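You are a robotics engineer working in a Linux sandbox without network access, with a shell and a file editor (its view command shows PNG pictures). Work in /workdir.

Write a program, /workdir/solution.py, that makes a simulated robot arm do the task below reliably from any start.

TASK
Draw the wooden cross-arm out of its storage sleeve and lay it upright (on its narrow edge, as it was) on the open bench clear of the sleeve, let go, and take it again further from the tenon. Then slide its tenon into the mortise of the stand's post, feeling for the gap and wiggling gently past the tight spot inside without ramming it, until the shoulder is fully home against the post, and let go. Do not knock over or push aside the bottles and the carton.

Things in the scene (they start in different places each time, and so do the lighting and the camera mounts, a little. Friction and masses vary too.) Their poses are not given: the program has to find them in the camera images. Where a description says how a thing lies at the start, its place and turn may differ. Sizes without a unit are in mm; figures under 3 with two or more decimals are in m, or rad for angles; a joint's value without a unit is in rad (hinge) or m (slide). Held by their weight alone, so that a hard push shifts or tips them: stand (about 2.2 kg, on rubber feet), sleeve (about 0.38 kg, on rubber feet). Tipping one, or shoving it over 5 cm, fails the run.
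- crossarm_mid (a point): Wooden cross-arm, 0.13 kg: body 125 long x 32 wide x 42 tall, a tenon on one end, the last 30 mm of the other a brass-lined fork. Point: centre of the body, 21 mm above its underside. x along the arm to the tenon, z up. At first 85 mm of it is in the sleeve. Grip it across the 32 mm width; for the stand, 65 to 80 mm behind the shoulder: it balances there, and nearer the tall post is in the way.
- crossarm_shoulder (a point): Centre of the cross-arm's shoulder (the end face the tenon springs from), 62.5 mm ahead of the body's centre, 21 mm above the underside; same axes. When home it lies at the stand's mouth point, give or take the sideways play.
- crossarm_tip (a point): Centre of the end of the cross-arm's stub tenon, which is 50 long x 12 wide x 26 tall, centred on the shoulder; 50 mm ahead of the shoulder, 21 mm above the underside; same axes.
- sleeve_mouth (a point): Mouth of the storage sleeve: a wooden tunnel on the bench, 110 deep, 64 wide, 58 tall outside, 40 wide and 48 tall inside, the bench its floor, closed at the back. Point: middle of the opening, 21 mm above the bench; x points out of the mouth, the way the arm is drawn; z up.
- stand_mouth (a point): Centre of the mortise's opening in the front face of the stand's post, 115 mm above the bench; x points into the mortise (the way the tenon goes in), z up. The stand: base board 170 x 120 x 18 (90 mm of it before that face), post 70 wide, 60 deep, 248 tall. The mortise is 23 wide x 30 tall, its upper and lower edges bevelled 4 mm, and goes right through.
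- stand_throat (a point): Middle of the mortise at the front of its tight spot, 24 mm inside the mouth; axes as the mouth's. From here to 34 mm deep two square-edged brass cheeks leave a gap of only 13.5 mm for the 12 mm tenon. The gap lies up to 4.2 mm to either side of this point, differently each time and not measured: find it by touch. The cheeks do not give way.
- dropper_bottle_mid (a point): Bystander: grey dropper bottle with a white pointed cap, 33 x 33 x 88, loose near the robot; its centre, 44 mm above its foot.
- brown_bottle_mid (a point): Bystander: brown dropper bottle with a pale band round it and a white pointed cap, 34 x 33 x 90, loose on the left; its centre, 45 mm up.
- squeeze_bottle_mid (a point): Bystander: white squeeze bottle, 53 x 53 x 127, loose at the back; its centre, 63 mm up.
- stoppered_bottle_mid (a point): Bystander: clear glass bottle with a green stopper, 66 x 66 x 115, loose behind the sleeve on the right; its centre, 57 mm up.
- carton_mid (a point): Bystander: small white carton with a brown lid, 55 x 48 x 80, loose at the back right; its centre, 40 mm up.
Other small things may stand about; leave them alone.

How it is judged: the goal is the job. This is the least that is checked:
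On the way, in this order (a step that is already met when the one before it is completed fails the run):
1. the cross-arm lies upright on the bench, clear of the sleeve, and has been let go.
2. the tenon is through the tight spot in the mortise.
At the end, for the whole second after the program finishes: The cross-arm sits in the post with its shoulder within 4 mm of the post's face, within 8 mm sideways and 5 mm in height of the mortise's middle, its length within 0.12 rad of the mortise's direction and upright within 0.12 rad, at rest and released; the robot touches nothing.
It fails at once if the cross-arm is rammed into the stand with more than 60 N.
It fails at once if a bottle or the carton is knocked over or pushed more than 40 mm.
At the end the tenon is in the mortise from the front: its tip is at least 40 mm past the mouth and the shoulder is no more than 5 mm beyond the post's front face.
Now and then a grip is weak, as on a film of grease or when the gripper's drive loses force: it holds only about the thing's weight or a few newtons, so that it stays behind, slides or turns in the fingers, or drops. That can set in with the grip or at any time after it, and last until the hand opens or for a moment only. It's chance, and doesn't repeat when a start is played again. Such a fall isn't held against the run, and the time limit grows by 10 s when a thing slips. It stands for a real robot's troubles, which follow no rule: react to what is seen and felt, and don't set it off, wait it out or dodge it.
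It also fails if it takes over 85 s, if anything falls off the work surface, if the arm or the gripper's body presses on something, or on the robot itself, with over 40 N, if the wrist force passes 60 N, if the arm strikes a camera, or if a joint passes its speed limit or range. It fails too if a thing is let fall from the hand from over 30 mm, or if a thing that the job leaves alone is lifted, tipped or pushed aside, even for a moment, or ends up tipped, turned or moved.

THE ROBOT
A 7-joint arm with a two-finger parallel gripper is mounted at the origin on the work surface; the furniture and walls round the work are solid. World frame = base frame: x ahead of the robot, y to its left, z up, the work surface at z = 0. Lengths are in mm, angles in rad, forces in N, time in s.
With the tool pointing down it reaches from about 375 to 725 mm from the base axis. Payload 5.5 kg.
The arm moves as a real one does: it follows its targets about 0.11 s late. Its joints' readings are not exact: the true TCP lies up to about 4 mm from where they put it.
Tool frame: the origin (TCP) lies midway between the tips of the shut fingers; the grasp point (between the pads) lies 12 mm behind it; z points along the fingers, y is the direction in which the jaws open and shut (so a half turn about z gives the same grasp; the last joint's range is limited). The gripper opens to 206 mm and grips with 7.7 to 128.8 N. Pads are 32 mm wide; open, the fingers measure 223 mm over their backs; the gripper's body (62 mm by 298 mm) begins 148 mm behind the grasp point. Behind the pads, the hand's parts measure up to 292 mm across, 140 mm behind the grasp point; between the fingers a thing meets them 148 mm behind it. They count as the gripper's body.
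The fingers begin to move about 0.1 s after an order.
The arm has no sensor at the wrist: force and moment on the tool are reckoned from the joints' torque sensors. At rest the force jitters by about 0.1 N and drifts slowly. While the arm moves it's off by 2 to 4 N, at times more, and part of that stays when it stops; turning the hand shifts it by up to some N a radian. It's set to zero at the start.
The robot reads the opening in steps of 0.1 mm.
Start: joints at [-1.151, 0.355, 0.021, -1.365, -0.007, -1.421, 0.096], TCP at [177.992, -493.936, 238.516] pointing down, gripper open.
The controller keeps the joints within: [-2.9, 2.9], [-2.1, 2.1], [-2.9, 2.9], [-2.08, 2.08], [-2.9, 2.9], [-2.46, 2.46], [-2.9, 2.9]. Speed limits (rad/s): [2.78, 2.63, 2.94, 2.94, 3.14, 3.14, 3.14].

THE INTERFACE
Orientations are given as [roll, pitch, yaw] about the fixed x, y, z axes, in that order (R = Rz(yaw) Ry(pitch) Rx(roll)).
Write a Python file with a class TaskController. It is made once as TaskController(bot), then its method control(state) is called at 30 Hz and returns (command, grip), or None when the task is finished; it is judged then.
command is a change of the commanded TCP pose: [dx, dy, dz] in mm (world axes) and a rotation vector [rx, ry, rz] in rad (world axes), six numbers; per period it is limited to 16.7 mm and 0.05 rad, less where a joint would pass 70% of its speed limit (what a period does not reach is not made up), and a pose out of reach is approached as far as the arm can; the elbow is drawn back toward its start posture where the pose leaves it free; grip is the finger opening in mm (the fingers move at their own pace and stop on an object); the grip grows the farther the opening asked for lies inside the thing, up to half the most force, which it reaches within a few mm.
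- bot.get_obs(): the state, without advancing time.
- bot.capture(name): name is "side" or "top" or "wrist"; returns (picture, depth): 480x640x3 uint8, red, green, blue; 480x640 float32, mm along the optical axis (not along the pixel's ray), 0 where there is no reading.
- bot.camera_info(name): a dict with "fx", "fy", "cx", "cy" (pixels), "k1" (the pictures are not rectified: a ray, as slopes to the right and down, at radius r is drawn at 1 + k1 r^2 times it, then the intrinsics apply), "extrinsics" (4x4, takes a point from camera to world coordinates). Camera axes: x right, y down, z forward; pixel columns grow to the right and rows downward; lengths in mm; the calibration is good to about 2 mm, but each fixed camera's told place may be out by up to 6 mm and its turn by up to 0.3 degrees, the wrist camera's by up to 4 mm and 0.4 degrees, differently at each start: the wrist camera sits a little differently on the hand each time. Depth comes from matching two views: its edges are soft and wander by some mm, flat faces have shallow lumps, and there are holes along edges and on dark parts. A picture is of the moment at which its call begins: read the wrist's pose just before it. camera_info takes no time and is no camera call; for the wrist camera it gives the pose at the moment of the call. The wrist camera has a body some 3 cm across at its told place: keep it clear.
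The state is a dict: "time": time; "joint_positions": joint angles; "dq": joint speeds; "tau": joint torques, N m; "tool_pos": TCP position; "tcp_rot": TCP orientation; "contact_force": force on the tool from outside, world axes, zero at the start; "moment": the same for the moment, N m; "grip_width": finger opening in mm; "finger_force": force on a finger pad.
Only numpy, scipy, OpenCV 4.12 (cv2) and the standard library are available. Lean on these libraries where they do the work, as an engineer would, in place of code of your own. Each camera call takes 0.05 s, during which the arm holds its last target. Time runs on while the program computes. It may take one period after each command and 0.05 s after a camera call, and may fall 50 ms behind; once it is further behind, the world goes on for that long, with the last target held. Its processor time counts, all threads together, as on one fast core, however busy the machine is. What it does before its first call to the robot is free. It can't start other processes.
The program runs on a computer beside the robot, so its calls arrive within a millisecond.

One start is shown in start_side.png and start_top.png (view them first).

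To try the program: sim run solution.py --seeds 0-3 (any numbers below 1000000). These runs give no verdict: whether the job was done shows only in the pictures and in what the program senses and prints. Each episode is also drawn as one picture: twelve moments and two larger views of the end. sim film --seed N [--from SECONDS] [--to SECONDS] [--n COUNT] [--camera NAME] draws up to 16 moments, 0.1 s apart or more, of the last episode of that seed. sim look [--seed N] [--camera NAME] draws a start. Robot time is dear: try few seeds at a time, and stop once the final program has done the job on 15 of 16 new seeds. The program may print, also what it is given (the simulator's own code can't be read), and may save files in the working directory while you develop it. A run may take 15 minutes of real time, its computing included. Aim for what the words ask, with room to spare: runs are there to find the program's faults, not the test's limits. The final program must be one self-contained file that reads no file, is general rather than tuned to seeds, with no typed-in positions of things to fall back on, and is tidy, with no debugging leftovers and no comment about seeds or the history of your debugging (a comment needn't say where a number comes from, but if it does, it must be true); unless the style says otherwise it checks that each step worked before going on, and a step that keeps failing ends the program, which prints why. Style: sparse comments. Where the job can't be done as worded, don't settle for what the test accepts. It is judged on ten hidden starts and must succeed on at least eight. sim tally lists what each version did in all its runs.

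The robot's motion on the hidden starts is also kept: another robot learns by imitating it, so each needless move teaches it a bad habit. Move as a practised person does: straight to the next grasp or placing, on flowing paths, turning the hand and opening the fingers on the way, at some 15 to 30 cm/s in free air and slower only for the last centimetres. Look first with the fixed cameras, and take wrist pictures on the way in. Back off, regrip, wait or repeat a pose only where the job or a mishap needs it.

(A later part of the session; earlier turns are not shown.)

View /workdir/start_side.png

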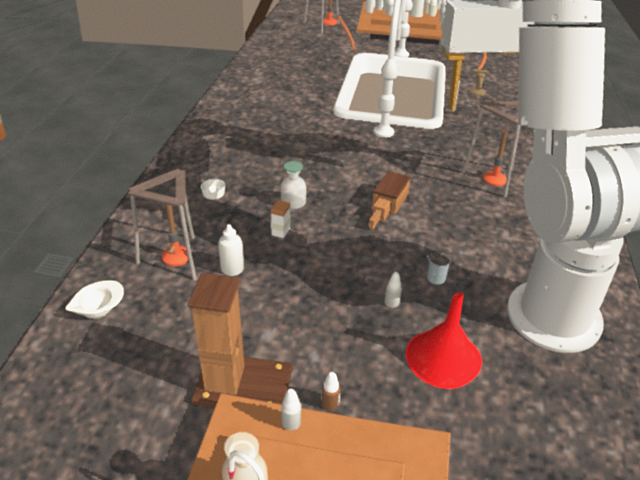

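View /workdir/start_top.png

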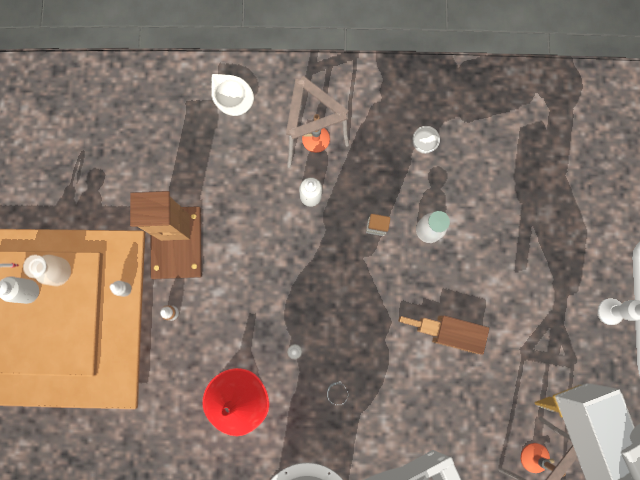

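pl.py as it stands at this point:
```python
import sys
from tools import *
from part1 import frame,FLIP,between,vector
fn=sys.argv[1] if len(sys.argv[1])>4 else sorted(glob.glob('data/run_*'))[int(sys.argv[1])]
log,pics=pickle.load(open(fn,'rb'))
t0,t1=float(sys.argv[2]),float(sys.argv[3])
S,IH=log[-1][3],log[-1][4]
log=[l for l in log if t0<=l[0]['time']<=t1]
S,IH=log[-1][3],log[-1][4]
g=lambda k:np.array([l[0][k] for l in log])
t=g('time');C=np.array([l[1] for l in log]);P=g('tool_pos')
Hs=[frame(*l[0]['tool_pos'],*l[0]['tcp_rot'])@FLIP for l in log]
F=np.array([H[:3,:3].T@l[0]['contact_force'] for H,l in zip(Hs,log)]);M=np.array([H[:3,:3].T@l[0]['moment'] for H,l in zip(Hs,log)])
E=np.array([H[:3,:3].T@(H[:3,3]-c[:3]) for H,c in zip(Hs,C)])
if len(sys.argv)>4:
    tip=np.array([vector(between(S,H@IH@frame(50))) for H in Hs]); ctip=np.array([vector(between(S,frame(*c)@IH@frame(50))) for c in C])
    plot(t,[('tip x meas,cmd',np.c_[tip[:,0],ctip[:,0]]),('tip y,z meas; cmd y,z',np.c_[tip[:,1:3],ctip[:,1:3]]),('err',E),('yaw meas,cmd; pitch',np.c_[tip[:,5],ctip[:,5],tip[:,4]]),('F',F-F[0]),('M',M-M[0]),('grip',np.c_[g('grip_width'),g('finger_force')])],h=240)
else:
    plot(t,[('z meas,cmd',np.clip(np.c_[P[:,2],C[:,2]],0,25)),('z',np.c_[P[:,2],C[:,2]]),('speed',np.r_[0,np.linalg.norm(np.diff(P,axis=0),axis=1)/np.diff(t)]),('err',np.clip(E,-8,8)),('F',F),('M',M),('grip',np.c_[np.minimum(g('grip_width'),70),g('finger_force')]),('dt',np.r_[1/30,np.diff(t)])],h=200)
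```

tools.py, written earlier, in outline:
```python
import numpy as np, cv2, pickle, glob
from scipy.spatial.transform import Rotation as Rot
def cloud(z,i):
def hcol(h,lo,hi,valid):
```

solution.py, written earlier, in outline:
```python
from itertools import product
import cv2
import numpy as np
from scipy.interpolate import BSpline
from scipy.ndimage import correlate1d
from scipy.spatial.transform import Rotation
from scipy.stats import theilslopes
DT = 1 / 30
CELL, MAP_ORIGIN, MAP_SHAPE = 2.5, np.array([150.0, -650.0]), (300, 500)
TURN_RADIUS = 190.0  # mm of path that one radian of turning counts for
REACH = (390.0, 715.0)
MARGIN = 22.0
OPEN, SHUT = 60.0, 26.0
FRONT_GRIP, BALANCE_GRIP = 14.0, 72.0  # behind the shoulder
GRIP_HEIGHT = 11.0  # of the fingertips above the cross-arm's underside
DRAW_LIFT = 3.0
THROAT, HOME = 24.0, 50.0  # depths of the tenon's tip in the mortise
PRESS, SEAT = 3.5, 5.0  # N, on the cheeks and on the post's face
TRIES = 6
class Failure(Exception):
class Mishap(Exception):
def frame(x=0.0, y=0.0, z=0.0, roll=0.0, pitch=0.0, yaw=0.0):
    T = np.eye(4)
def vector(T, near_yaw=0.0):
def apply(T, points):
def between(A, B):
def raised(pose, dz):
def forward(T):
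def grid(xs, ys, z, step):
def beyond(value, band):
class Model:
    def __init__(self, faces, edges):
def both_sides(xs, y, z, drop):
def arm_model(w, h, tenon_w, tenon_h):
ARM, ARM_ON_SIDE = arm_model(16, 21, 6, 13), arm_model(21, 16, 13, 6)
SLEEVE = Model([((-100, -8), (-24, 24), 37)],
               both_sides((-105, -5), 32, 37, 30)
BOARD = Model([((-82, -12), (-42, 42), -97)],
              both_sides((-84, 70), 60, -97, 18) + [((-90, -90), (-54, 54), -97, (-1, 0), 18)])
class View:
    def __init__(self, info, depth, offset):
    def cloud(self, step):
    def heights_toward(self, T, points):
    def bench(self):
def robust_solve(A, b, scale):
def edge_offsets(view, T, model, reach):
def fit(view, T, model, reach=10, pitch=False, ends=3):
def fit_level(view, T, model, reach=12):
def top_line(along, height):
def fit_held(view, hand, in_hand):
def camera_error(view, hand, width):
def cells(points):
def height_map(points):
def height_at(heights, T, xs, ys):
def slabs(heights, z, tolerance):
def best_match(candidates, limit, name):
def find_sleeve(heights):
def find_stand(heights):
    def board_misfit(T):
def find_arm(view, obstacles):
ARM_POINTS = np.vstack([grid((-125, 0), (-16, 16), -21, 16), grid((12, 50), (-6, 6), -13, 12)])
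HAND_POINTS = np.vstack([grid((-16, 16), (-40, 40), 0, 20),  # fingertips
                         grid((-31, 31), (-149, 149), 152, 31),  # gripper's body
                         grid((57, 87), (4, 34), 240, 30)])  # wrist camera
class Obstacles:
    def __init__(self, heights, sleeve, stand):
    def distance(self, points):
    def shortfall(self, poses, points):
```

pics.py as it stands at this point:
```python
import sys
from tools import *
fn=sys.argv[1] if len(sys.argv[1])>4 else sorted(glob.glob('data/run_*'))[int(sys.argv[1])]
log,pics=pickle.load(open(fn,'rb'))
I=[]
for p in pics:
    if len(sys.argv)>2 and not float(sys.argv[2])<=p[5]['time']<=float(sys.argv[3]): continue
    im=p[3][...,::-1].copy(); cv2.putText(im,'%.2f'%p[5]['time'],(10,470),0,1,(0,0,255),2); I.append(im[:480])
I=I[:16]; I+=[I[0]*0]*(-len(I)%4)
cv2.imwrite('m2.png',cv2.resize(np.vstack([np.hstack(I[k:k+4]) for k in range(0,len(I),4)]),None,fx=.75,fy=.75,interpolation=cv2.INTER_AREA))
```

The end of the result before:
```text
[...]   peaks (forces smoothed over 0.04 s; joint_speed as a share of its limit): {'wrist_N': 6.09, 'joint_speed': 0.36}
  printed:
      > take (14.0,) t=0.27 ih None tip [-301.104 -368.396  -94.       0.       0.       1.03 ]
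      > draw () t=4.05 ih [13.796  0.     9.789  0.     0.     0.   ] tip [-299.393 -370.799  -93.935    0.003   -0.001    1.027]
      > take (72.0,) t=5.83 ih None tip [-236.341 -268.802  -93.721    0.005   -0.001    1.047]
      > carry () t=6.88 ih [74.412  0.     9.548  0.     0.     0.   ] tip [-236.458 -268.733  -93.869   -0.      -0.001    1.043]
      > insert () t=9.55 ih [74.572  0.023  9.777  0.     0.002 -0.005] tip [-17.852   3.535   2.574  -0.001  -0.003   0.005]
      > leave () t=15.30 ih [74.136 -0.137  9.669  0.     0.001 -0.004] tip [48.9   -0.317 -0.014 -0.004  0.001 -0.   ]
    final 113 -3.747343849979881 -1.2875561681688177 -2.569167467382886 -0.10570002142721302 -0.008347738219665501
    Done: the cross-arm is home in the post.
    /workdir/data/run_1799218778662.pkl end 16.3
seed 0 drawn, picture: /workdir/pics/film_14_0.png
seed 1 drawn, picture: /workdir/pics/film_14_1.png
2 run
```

```bash
cd /workdir; python3 pl.py data/run_1799218783558.pkl 10 17.8 i; cp m.png m3.png; python3 pl.py data/run_1799218778662.pkl 9.5 15.4 i;  python3 pics.py data/run_1799218783558.pkl 4 30
```

View /workdir/m3.png

View /workdir/m.png

View /workdir/m2.png

View /workdir/pics/film_14_1.png

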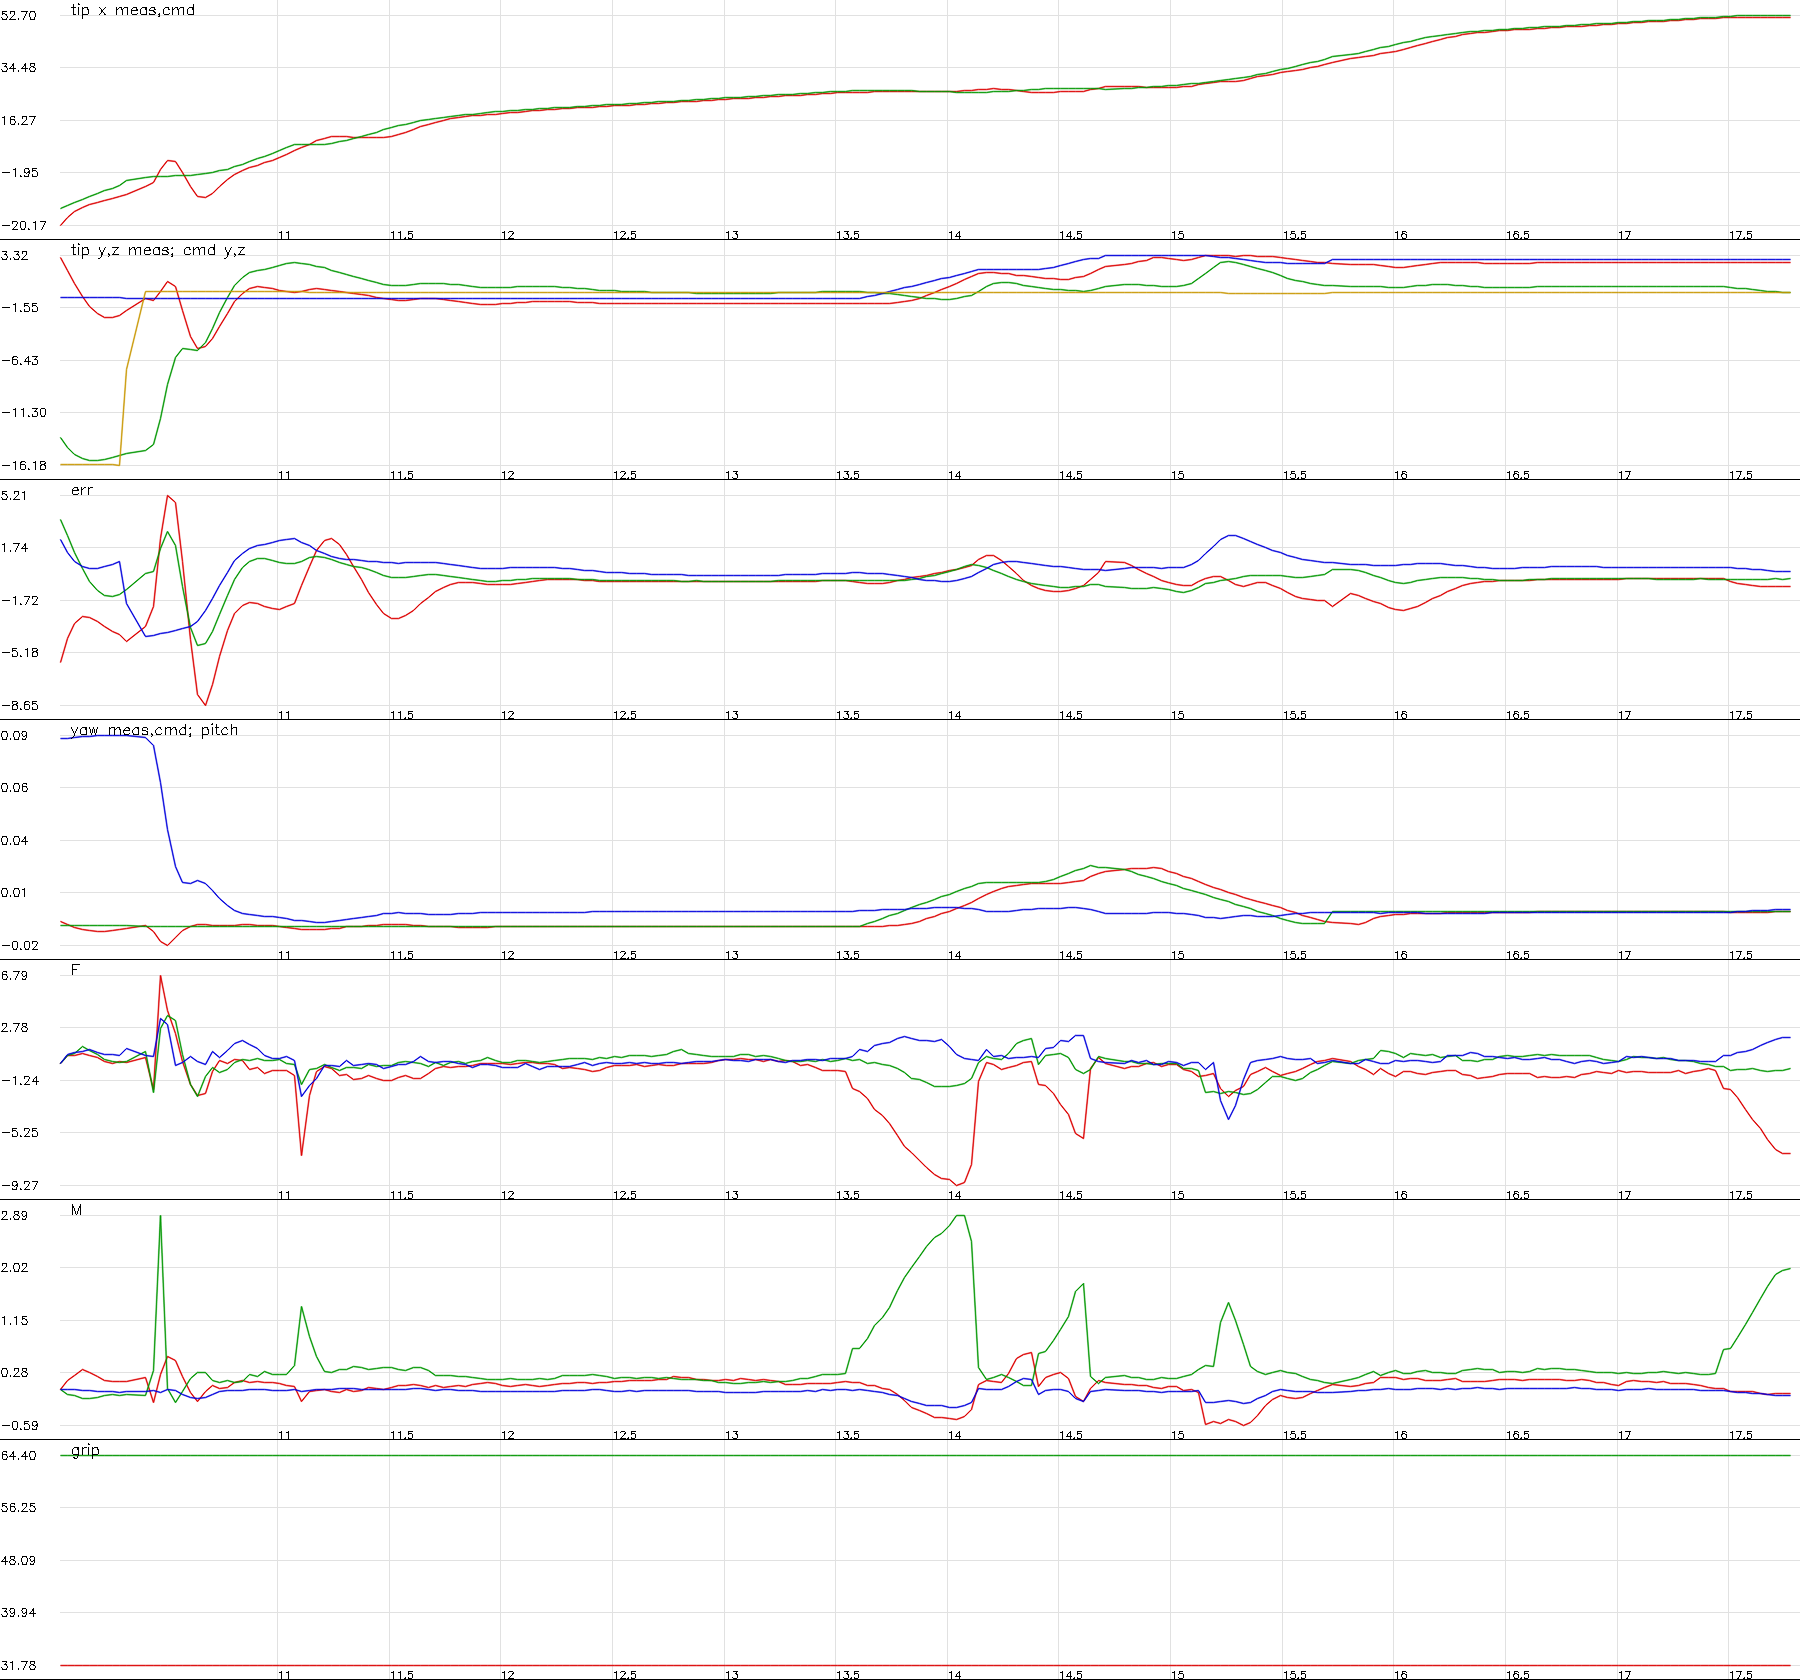

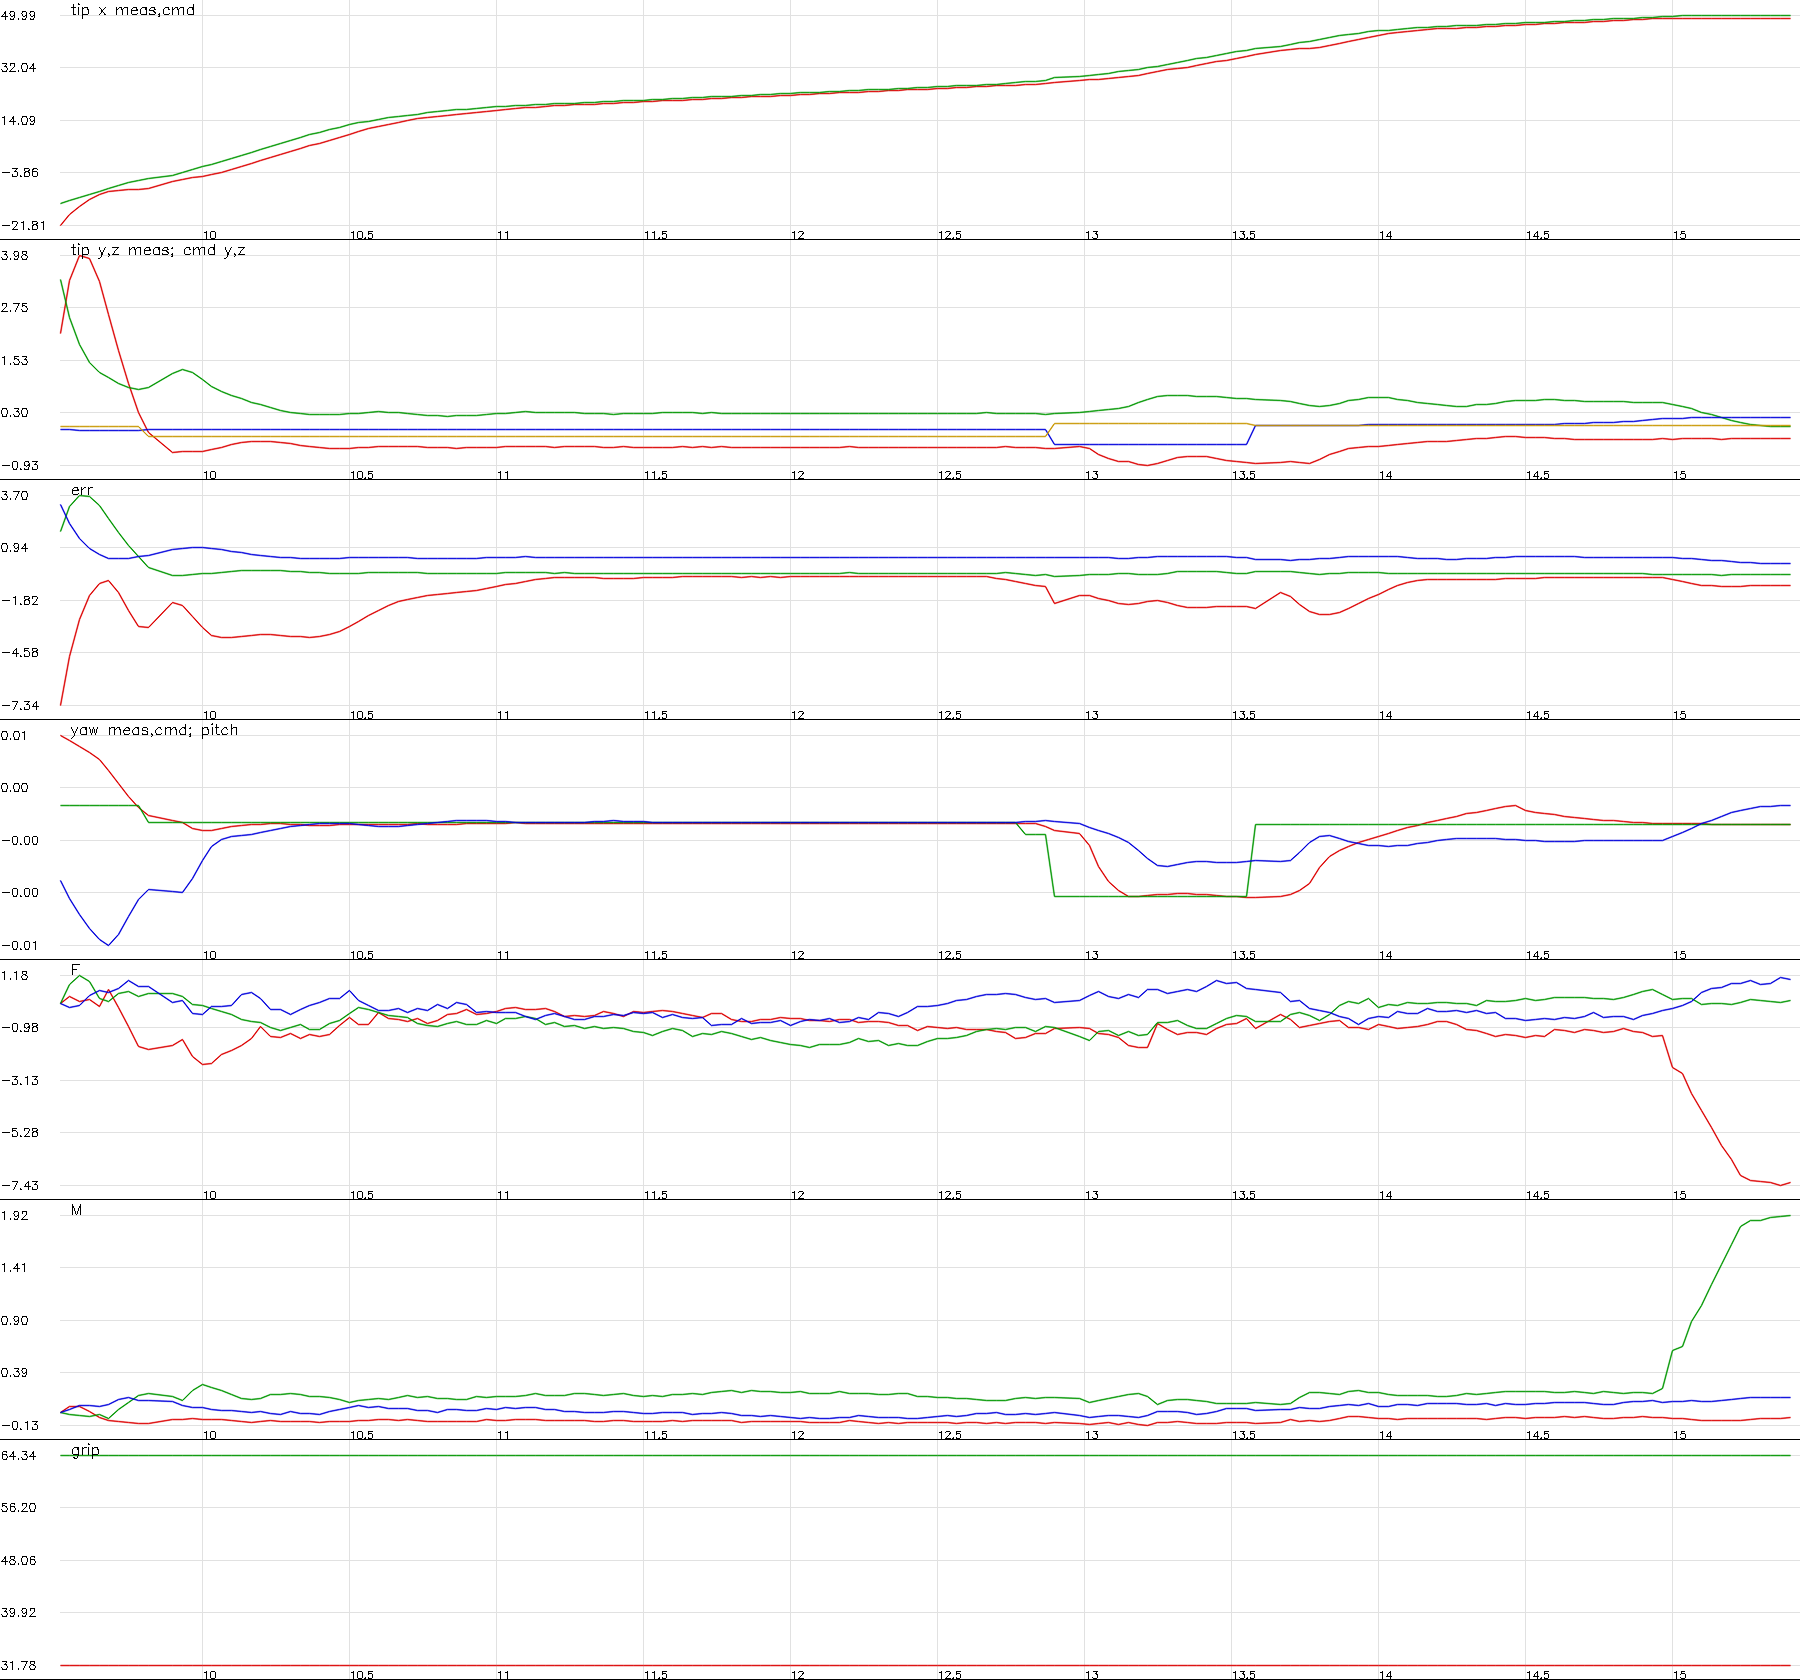

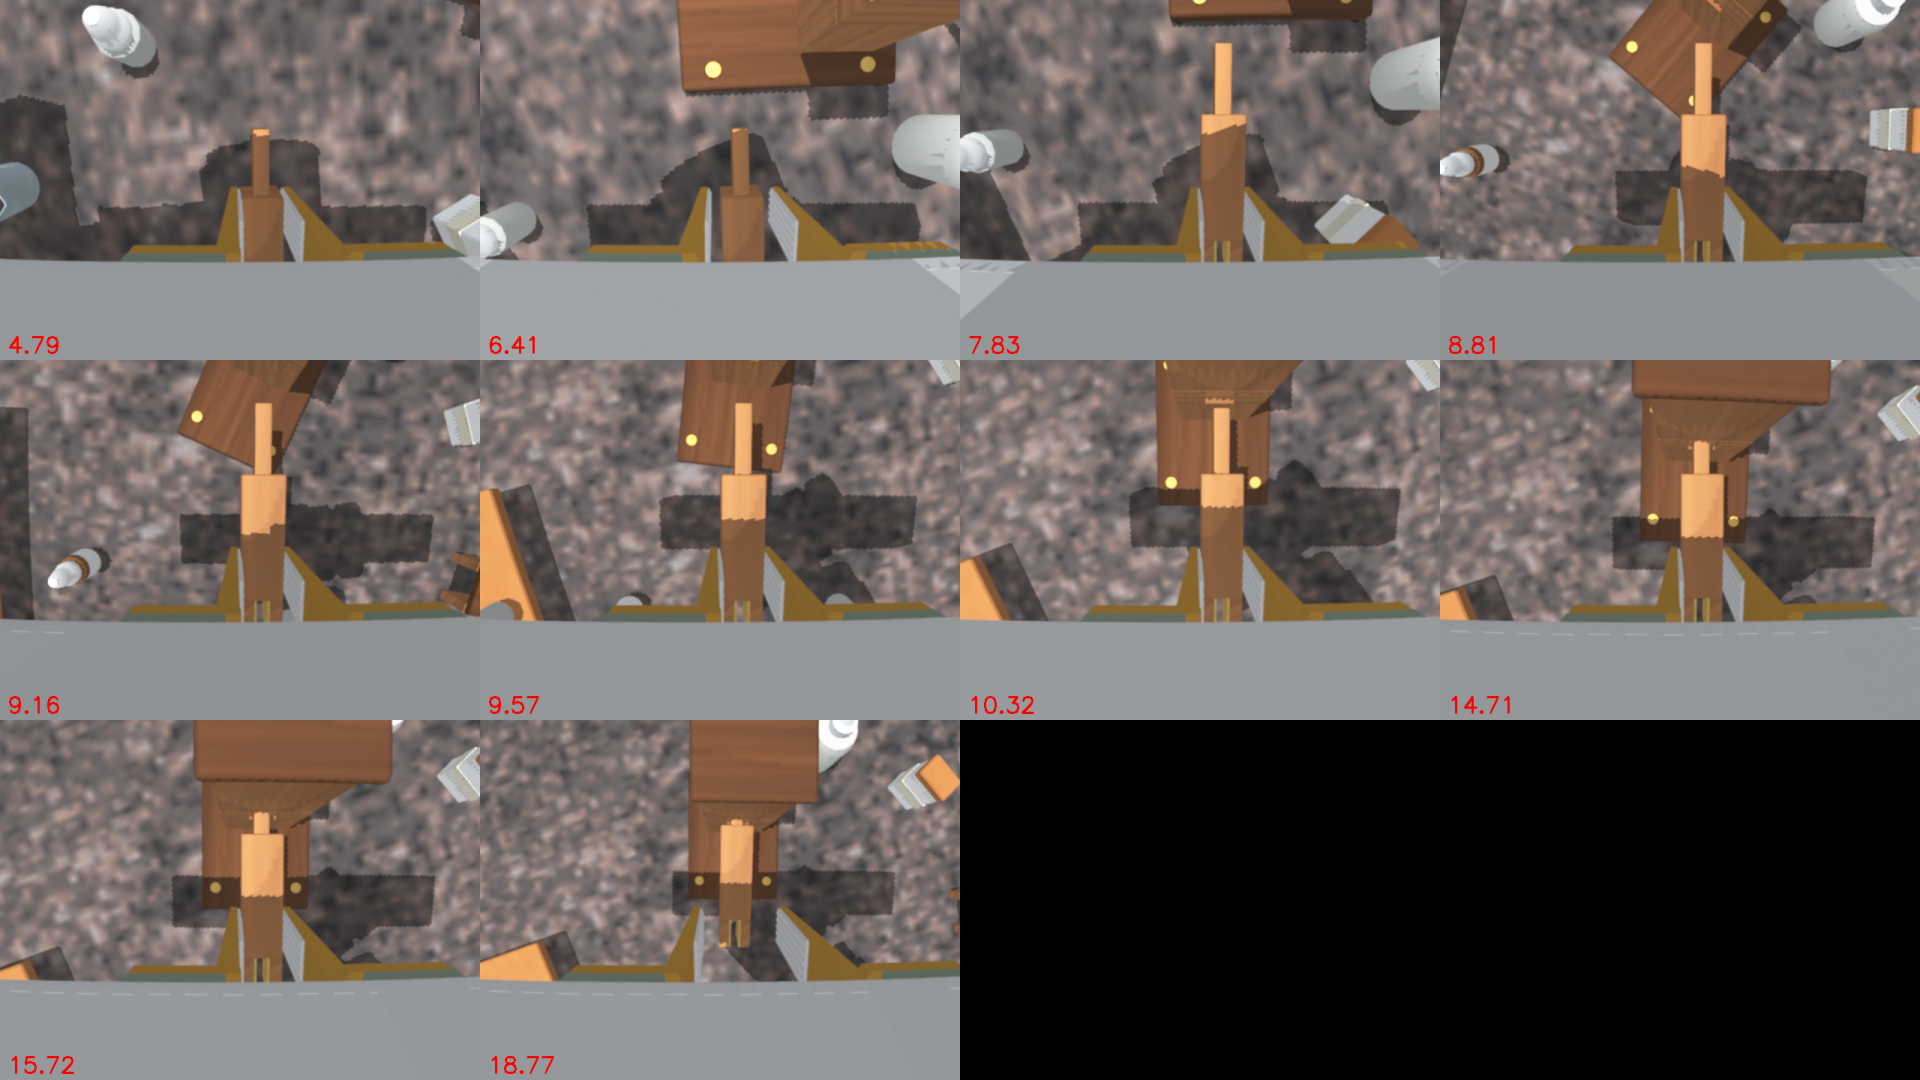

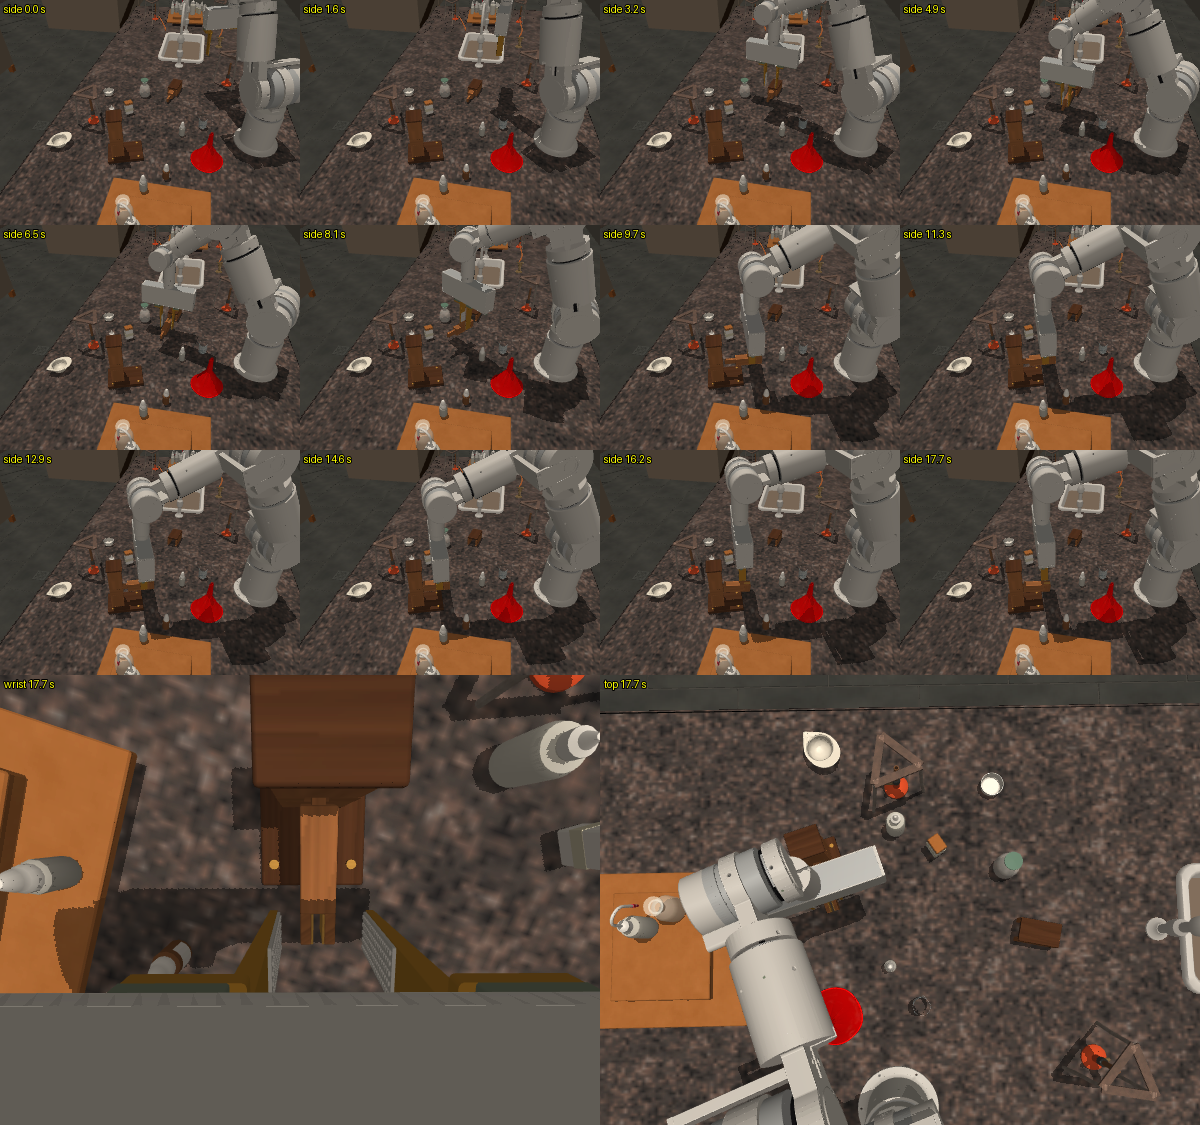

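```bash
cd /workdir; cat > exp_tail.py <<'E'
def _leave(self):
    self.look()
    yield from self.release()
    for T in (0.15,0.8,1.5):
        yield from self.wait(lambda: False, T); self.look()
    yield from _old(self)
_old=_Base.leave; _Base.leave=_leave
E
cat solution.py dev_tail.py exp_tail.py > dev2.py; sim run dev2.py --seeds 1; cat > sh.py <<'E'
import sys
from tools import *
from solution import *
fn=sys.argv[1] if len(sys.argv[1])>4 else sorted(glob.glob('data/run_*'))[int(sys.argv[1])]
log,pics=pickle.load(open(fn,'rb'))
I=[]
for p in pics[-7:]:
    im=cv2.resize(p[3][70:200,290:410,::-1],None,fx=4,fy=4,interpolation=cv2.INTER_CUBIC); 
    for v in range(70,200,10): cv2.putText(im,'-%d'%v,(0,(v-70)*4+6),0,.4,(255,255,255))
    cv2.putText(im,'%.2f'%p[5]['time'],(300,510),0,1,(0,0,255),2); I.append(im); print(p[5]['time'],p[5]['tool_pos'])
cv2.imwrite('m2.png',np.vstack([np.hstack(I[:4]),np.hstack(I[4:]+[I[0]*0])]))
E
python3 sh.py -1
```

View /workdir/m2.png

```text
seed 1: ran (21.37 s, 0.64 s of it while the program computed)
  peaks (forces smoothed over 0.04 s; joint_speed as a share of its limit): {'wrist_N': 3.84, 'joint_speed': 0.36}
  printed:
      > take (14.0,) t=0.64 ih None tip [-301.104 -368.396  -94.       0.       0.       1.03 ]
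      > draw () t=4.42 ih [13.798  0.     9.792  0.     0.     0.   ] tip [-299.248 -371.478  -93.935    0.003   -0.001    1.023]
      > take (72.0,) t=6.28 ih None tip [-228.992 -257.886  -93.688    0.006   -0.001    1.044]
      > carry () t=7.33 ih [74.398  0.     9.551  0.     0.     0.   ] tip [-229.022 -257.867  -93.869   -0.      -0.001    1.04 ]
      > insert () t=9.96 ih [75.059  0.108  9.869  0.    -0.001 -0.002] tip [-17.176   4.336   1.843  -0.     -0.004   0.004]
      > leave () t=19.12 ih None tip [51.549 -0.724  0.541 -0.004 -0.001 -0.   ]
    final 114 -3.7382390891021733 -1.335577032450235 -2.501367634951132 -0.1047645276500857 -0.00816947383011879
    Done: the cross-arm is home in the post.
    /workdir/data/run_1799218905525.pkl end 19.975
seed 1 drawn, picture: /workdir/pics/film_15_1.png
1 run
13.3083 [549.28177113 166.09771014 104.93297455]
13.9583 [557.85426344 168.21184256 104.90730043]
16.375 [572.47873877 172.84362887 104.7352342 ]
16.7917 [572.87924404 173.30136822 104.79234397]
17.6083 [573.18702439 172.9714731  104.7700151 ]
19.125 [572.21367204 172.79548611 104.02512501]
19.975 [552.57661387 165.02904471 175.1321013 ]
```

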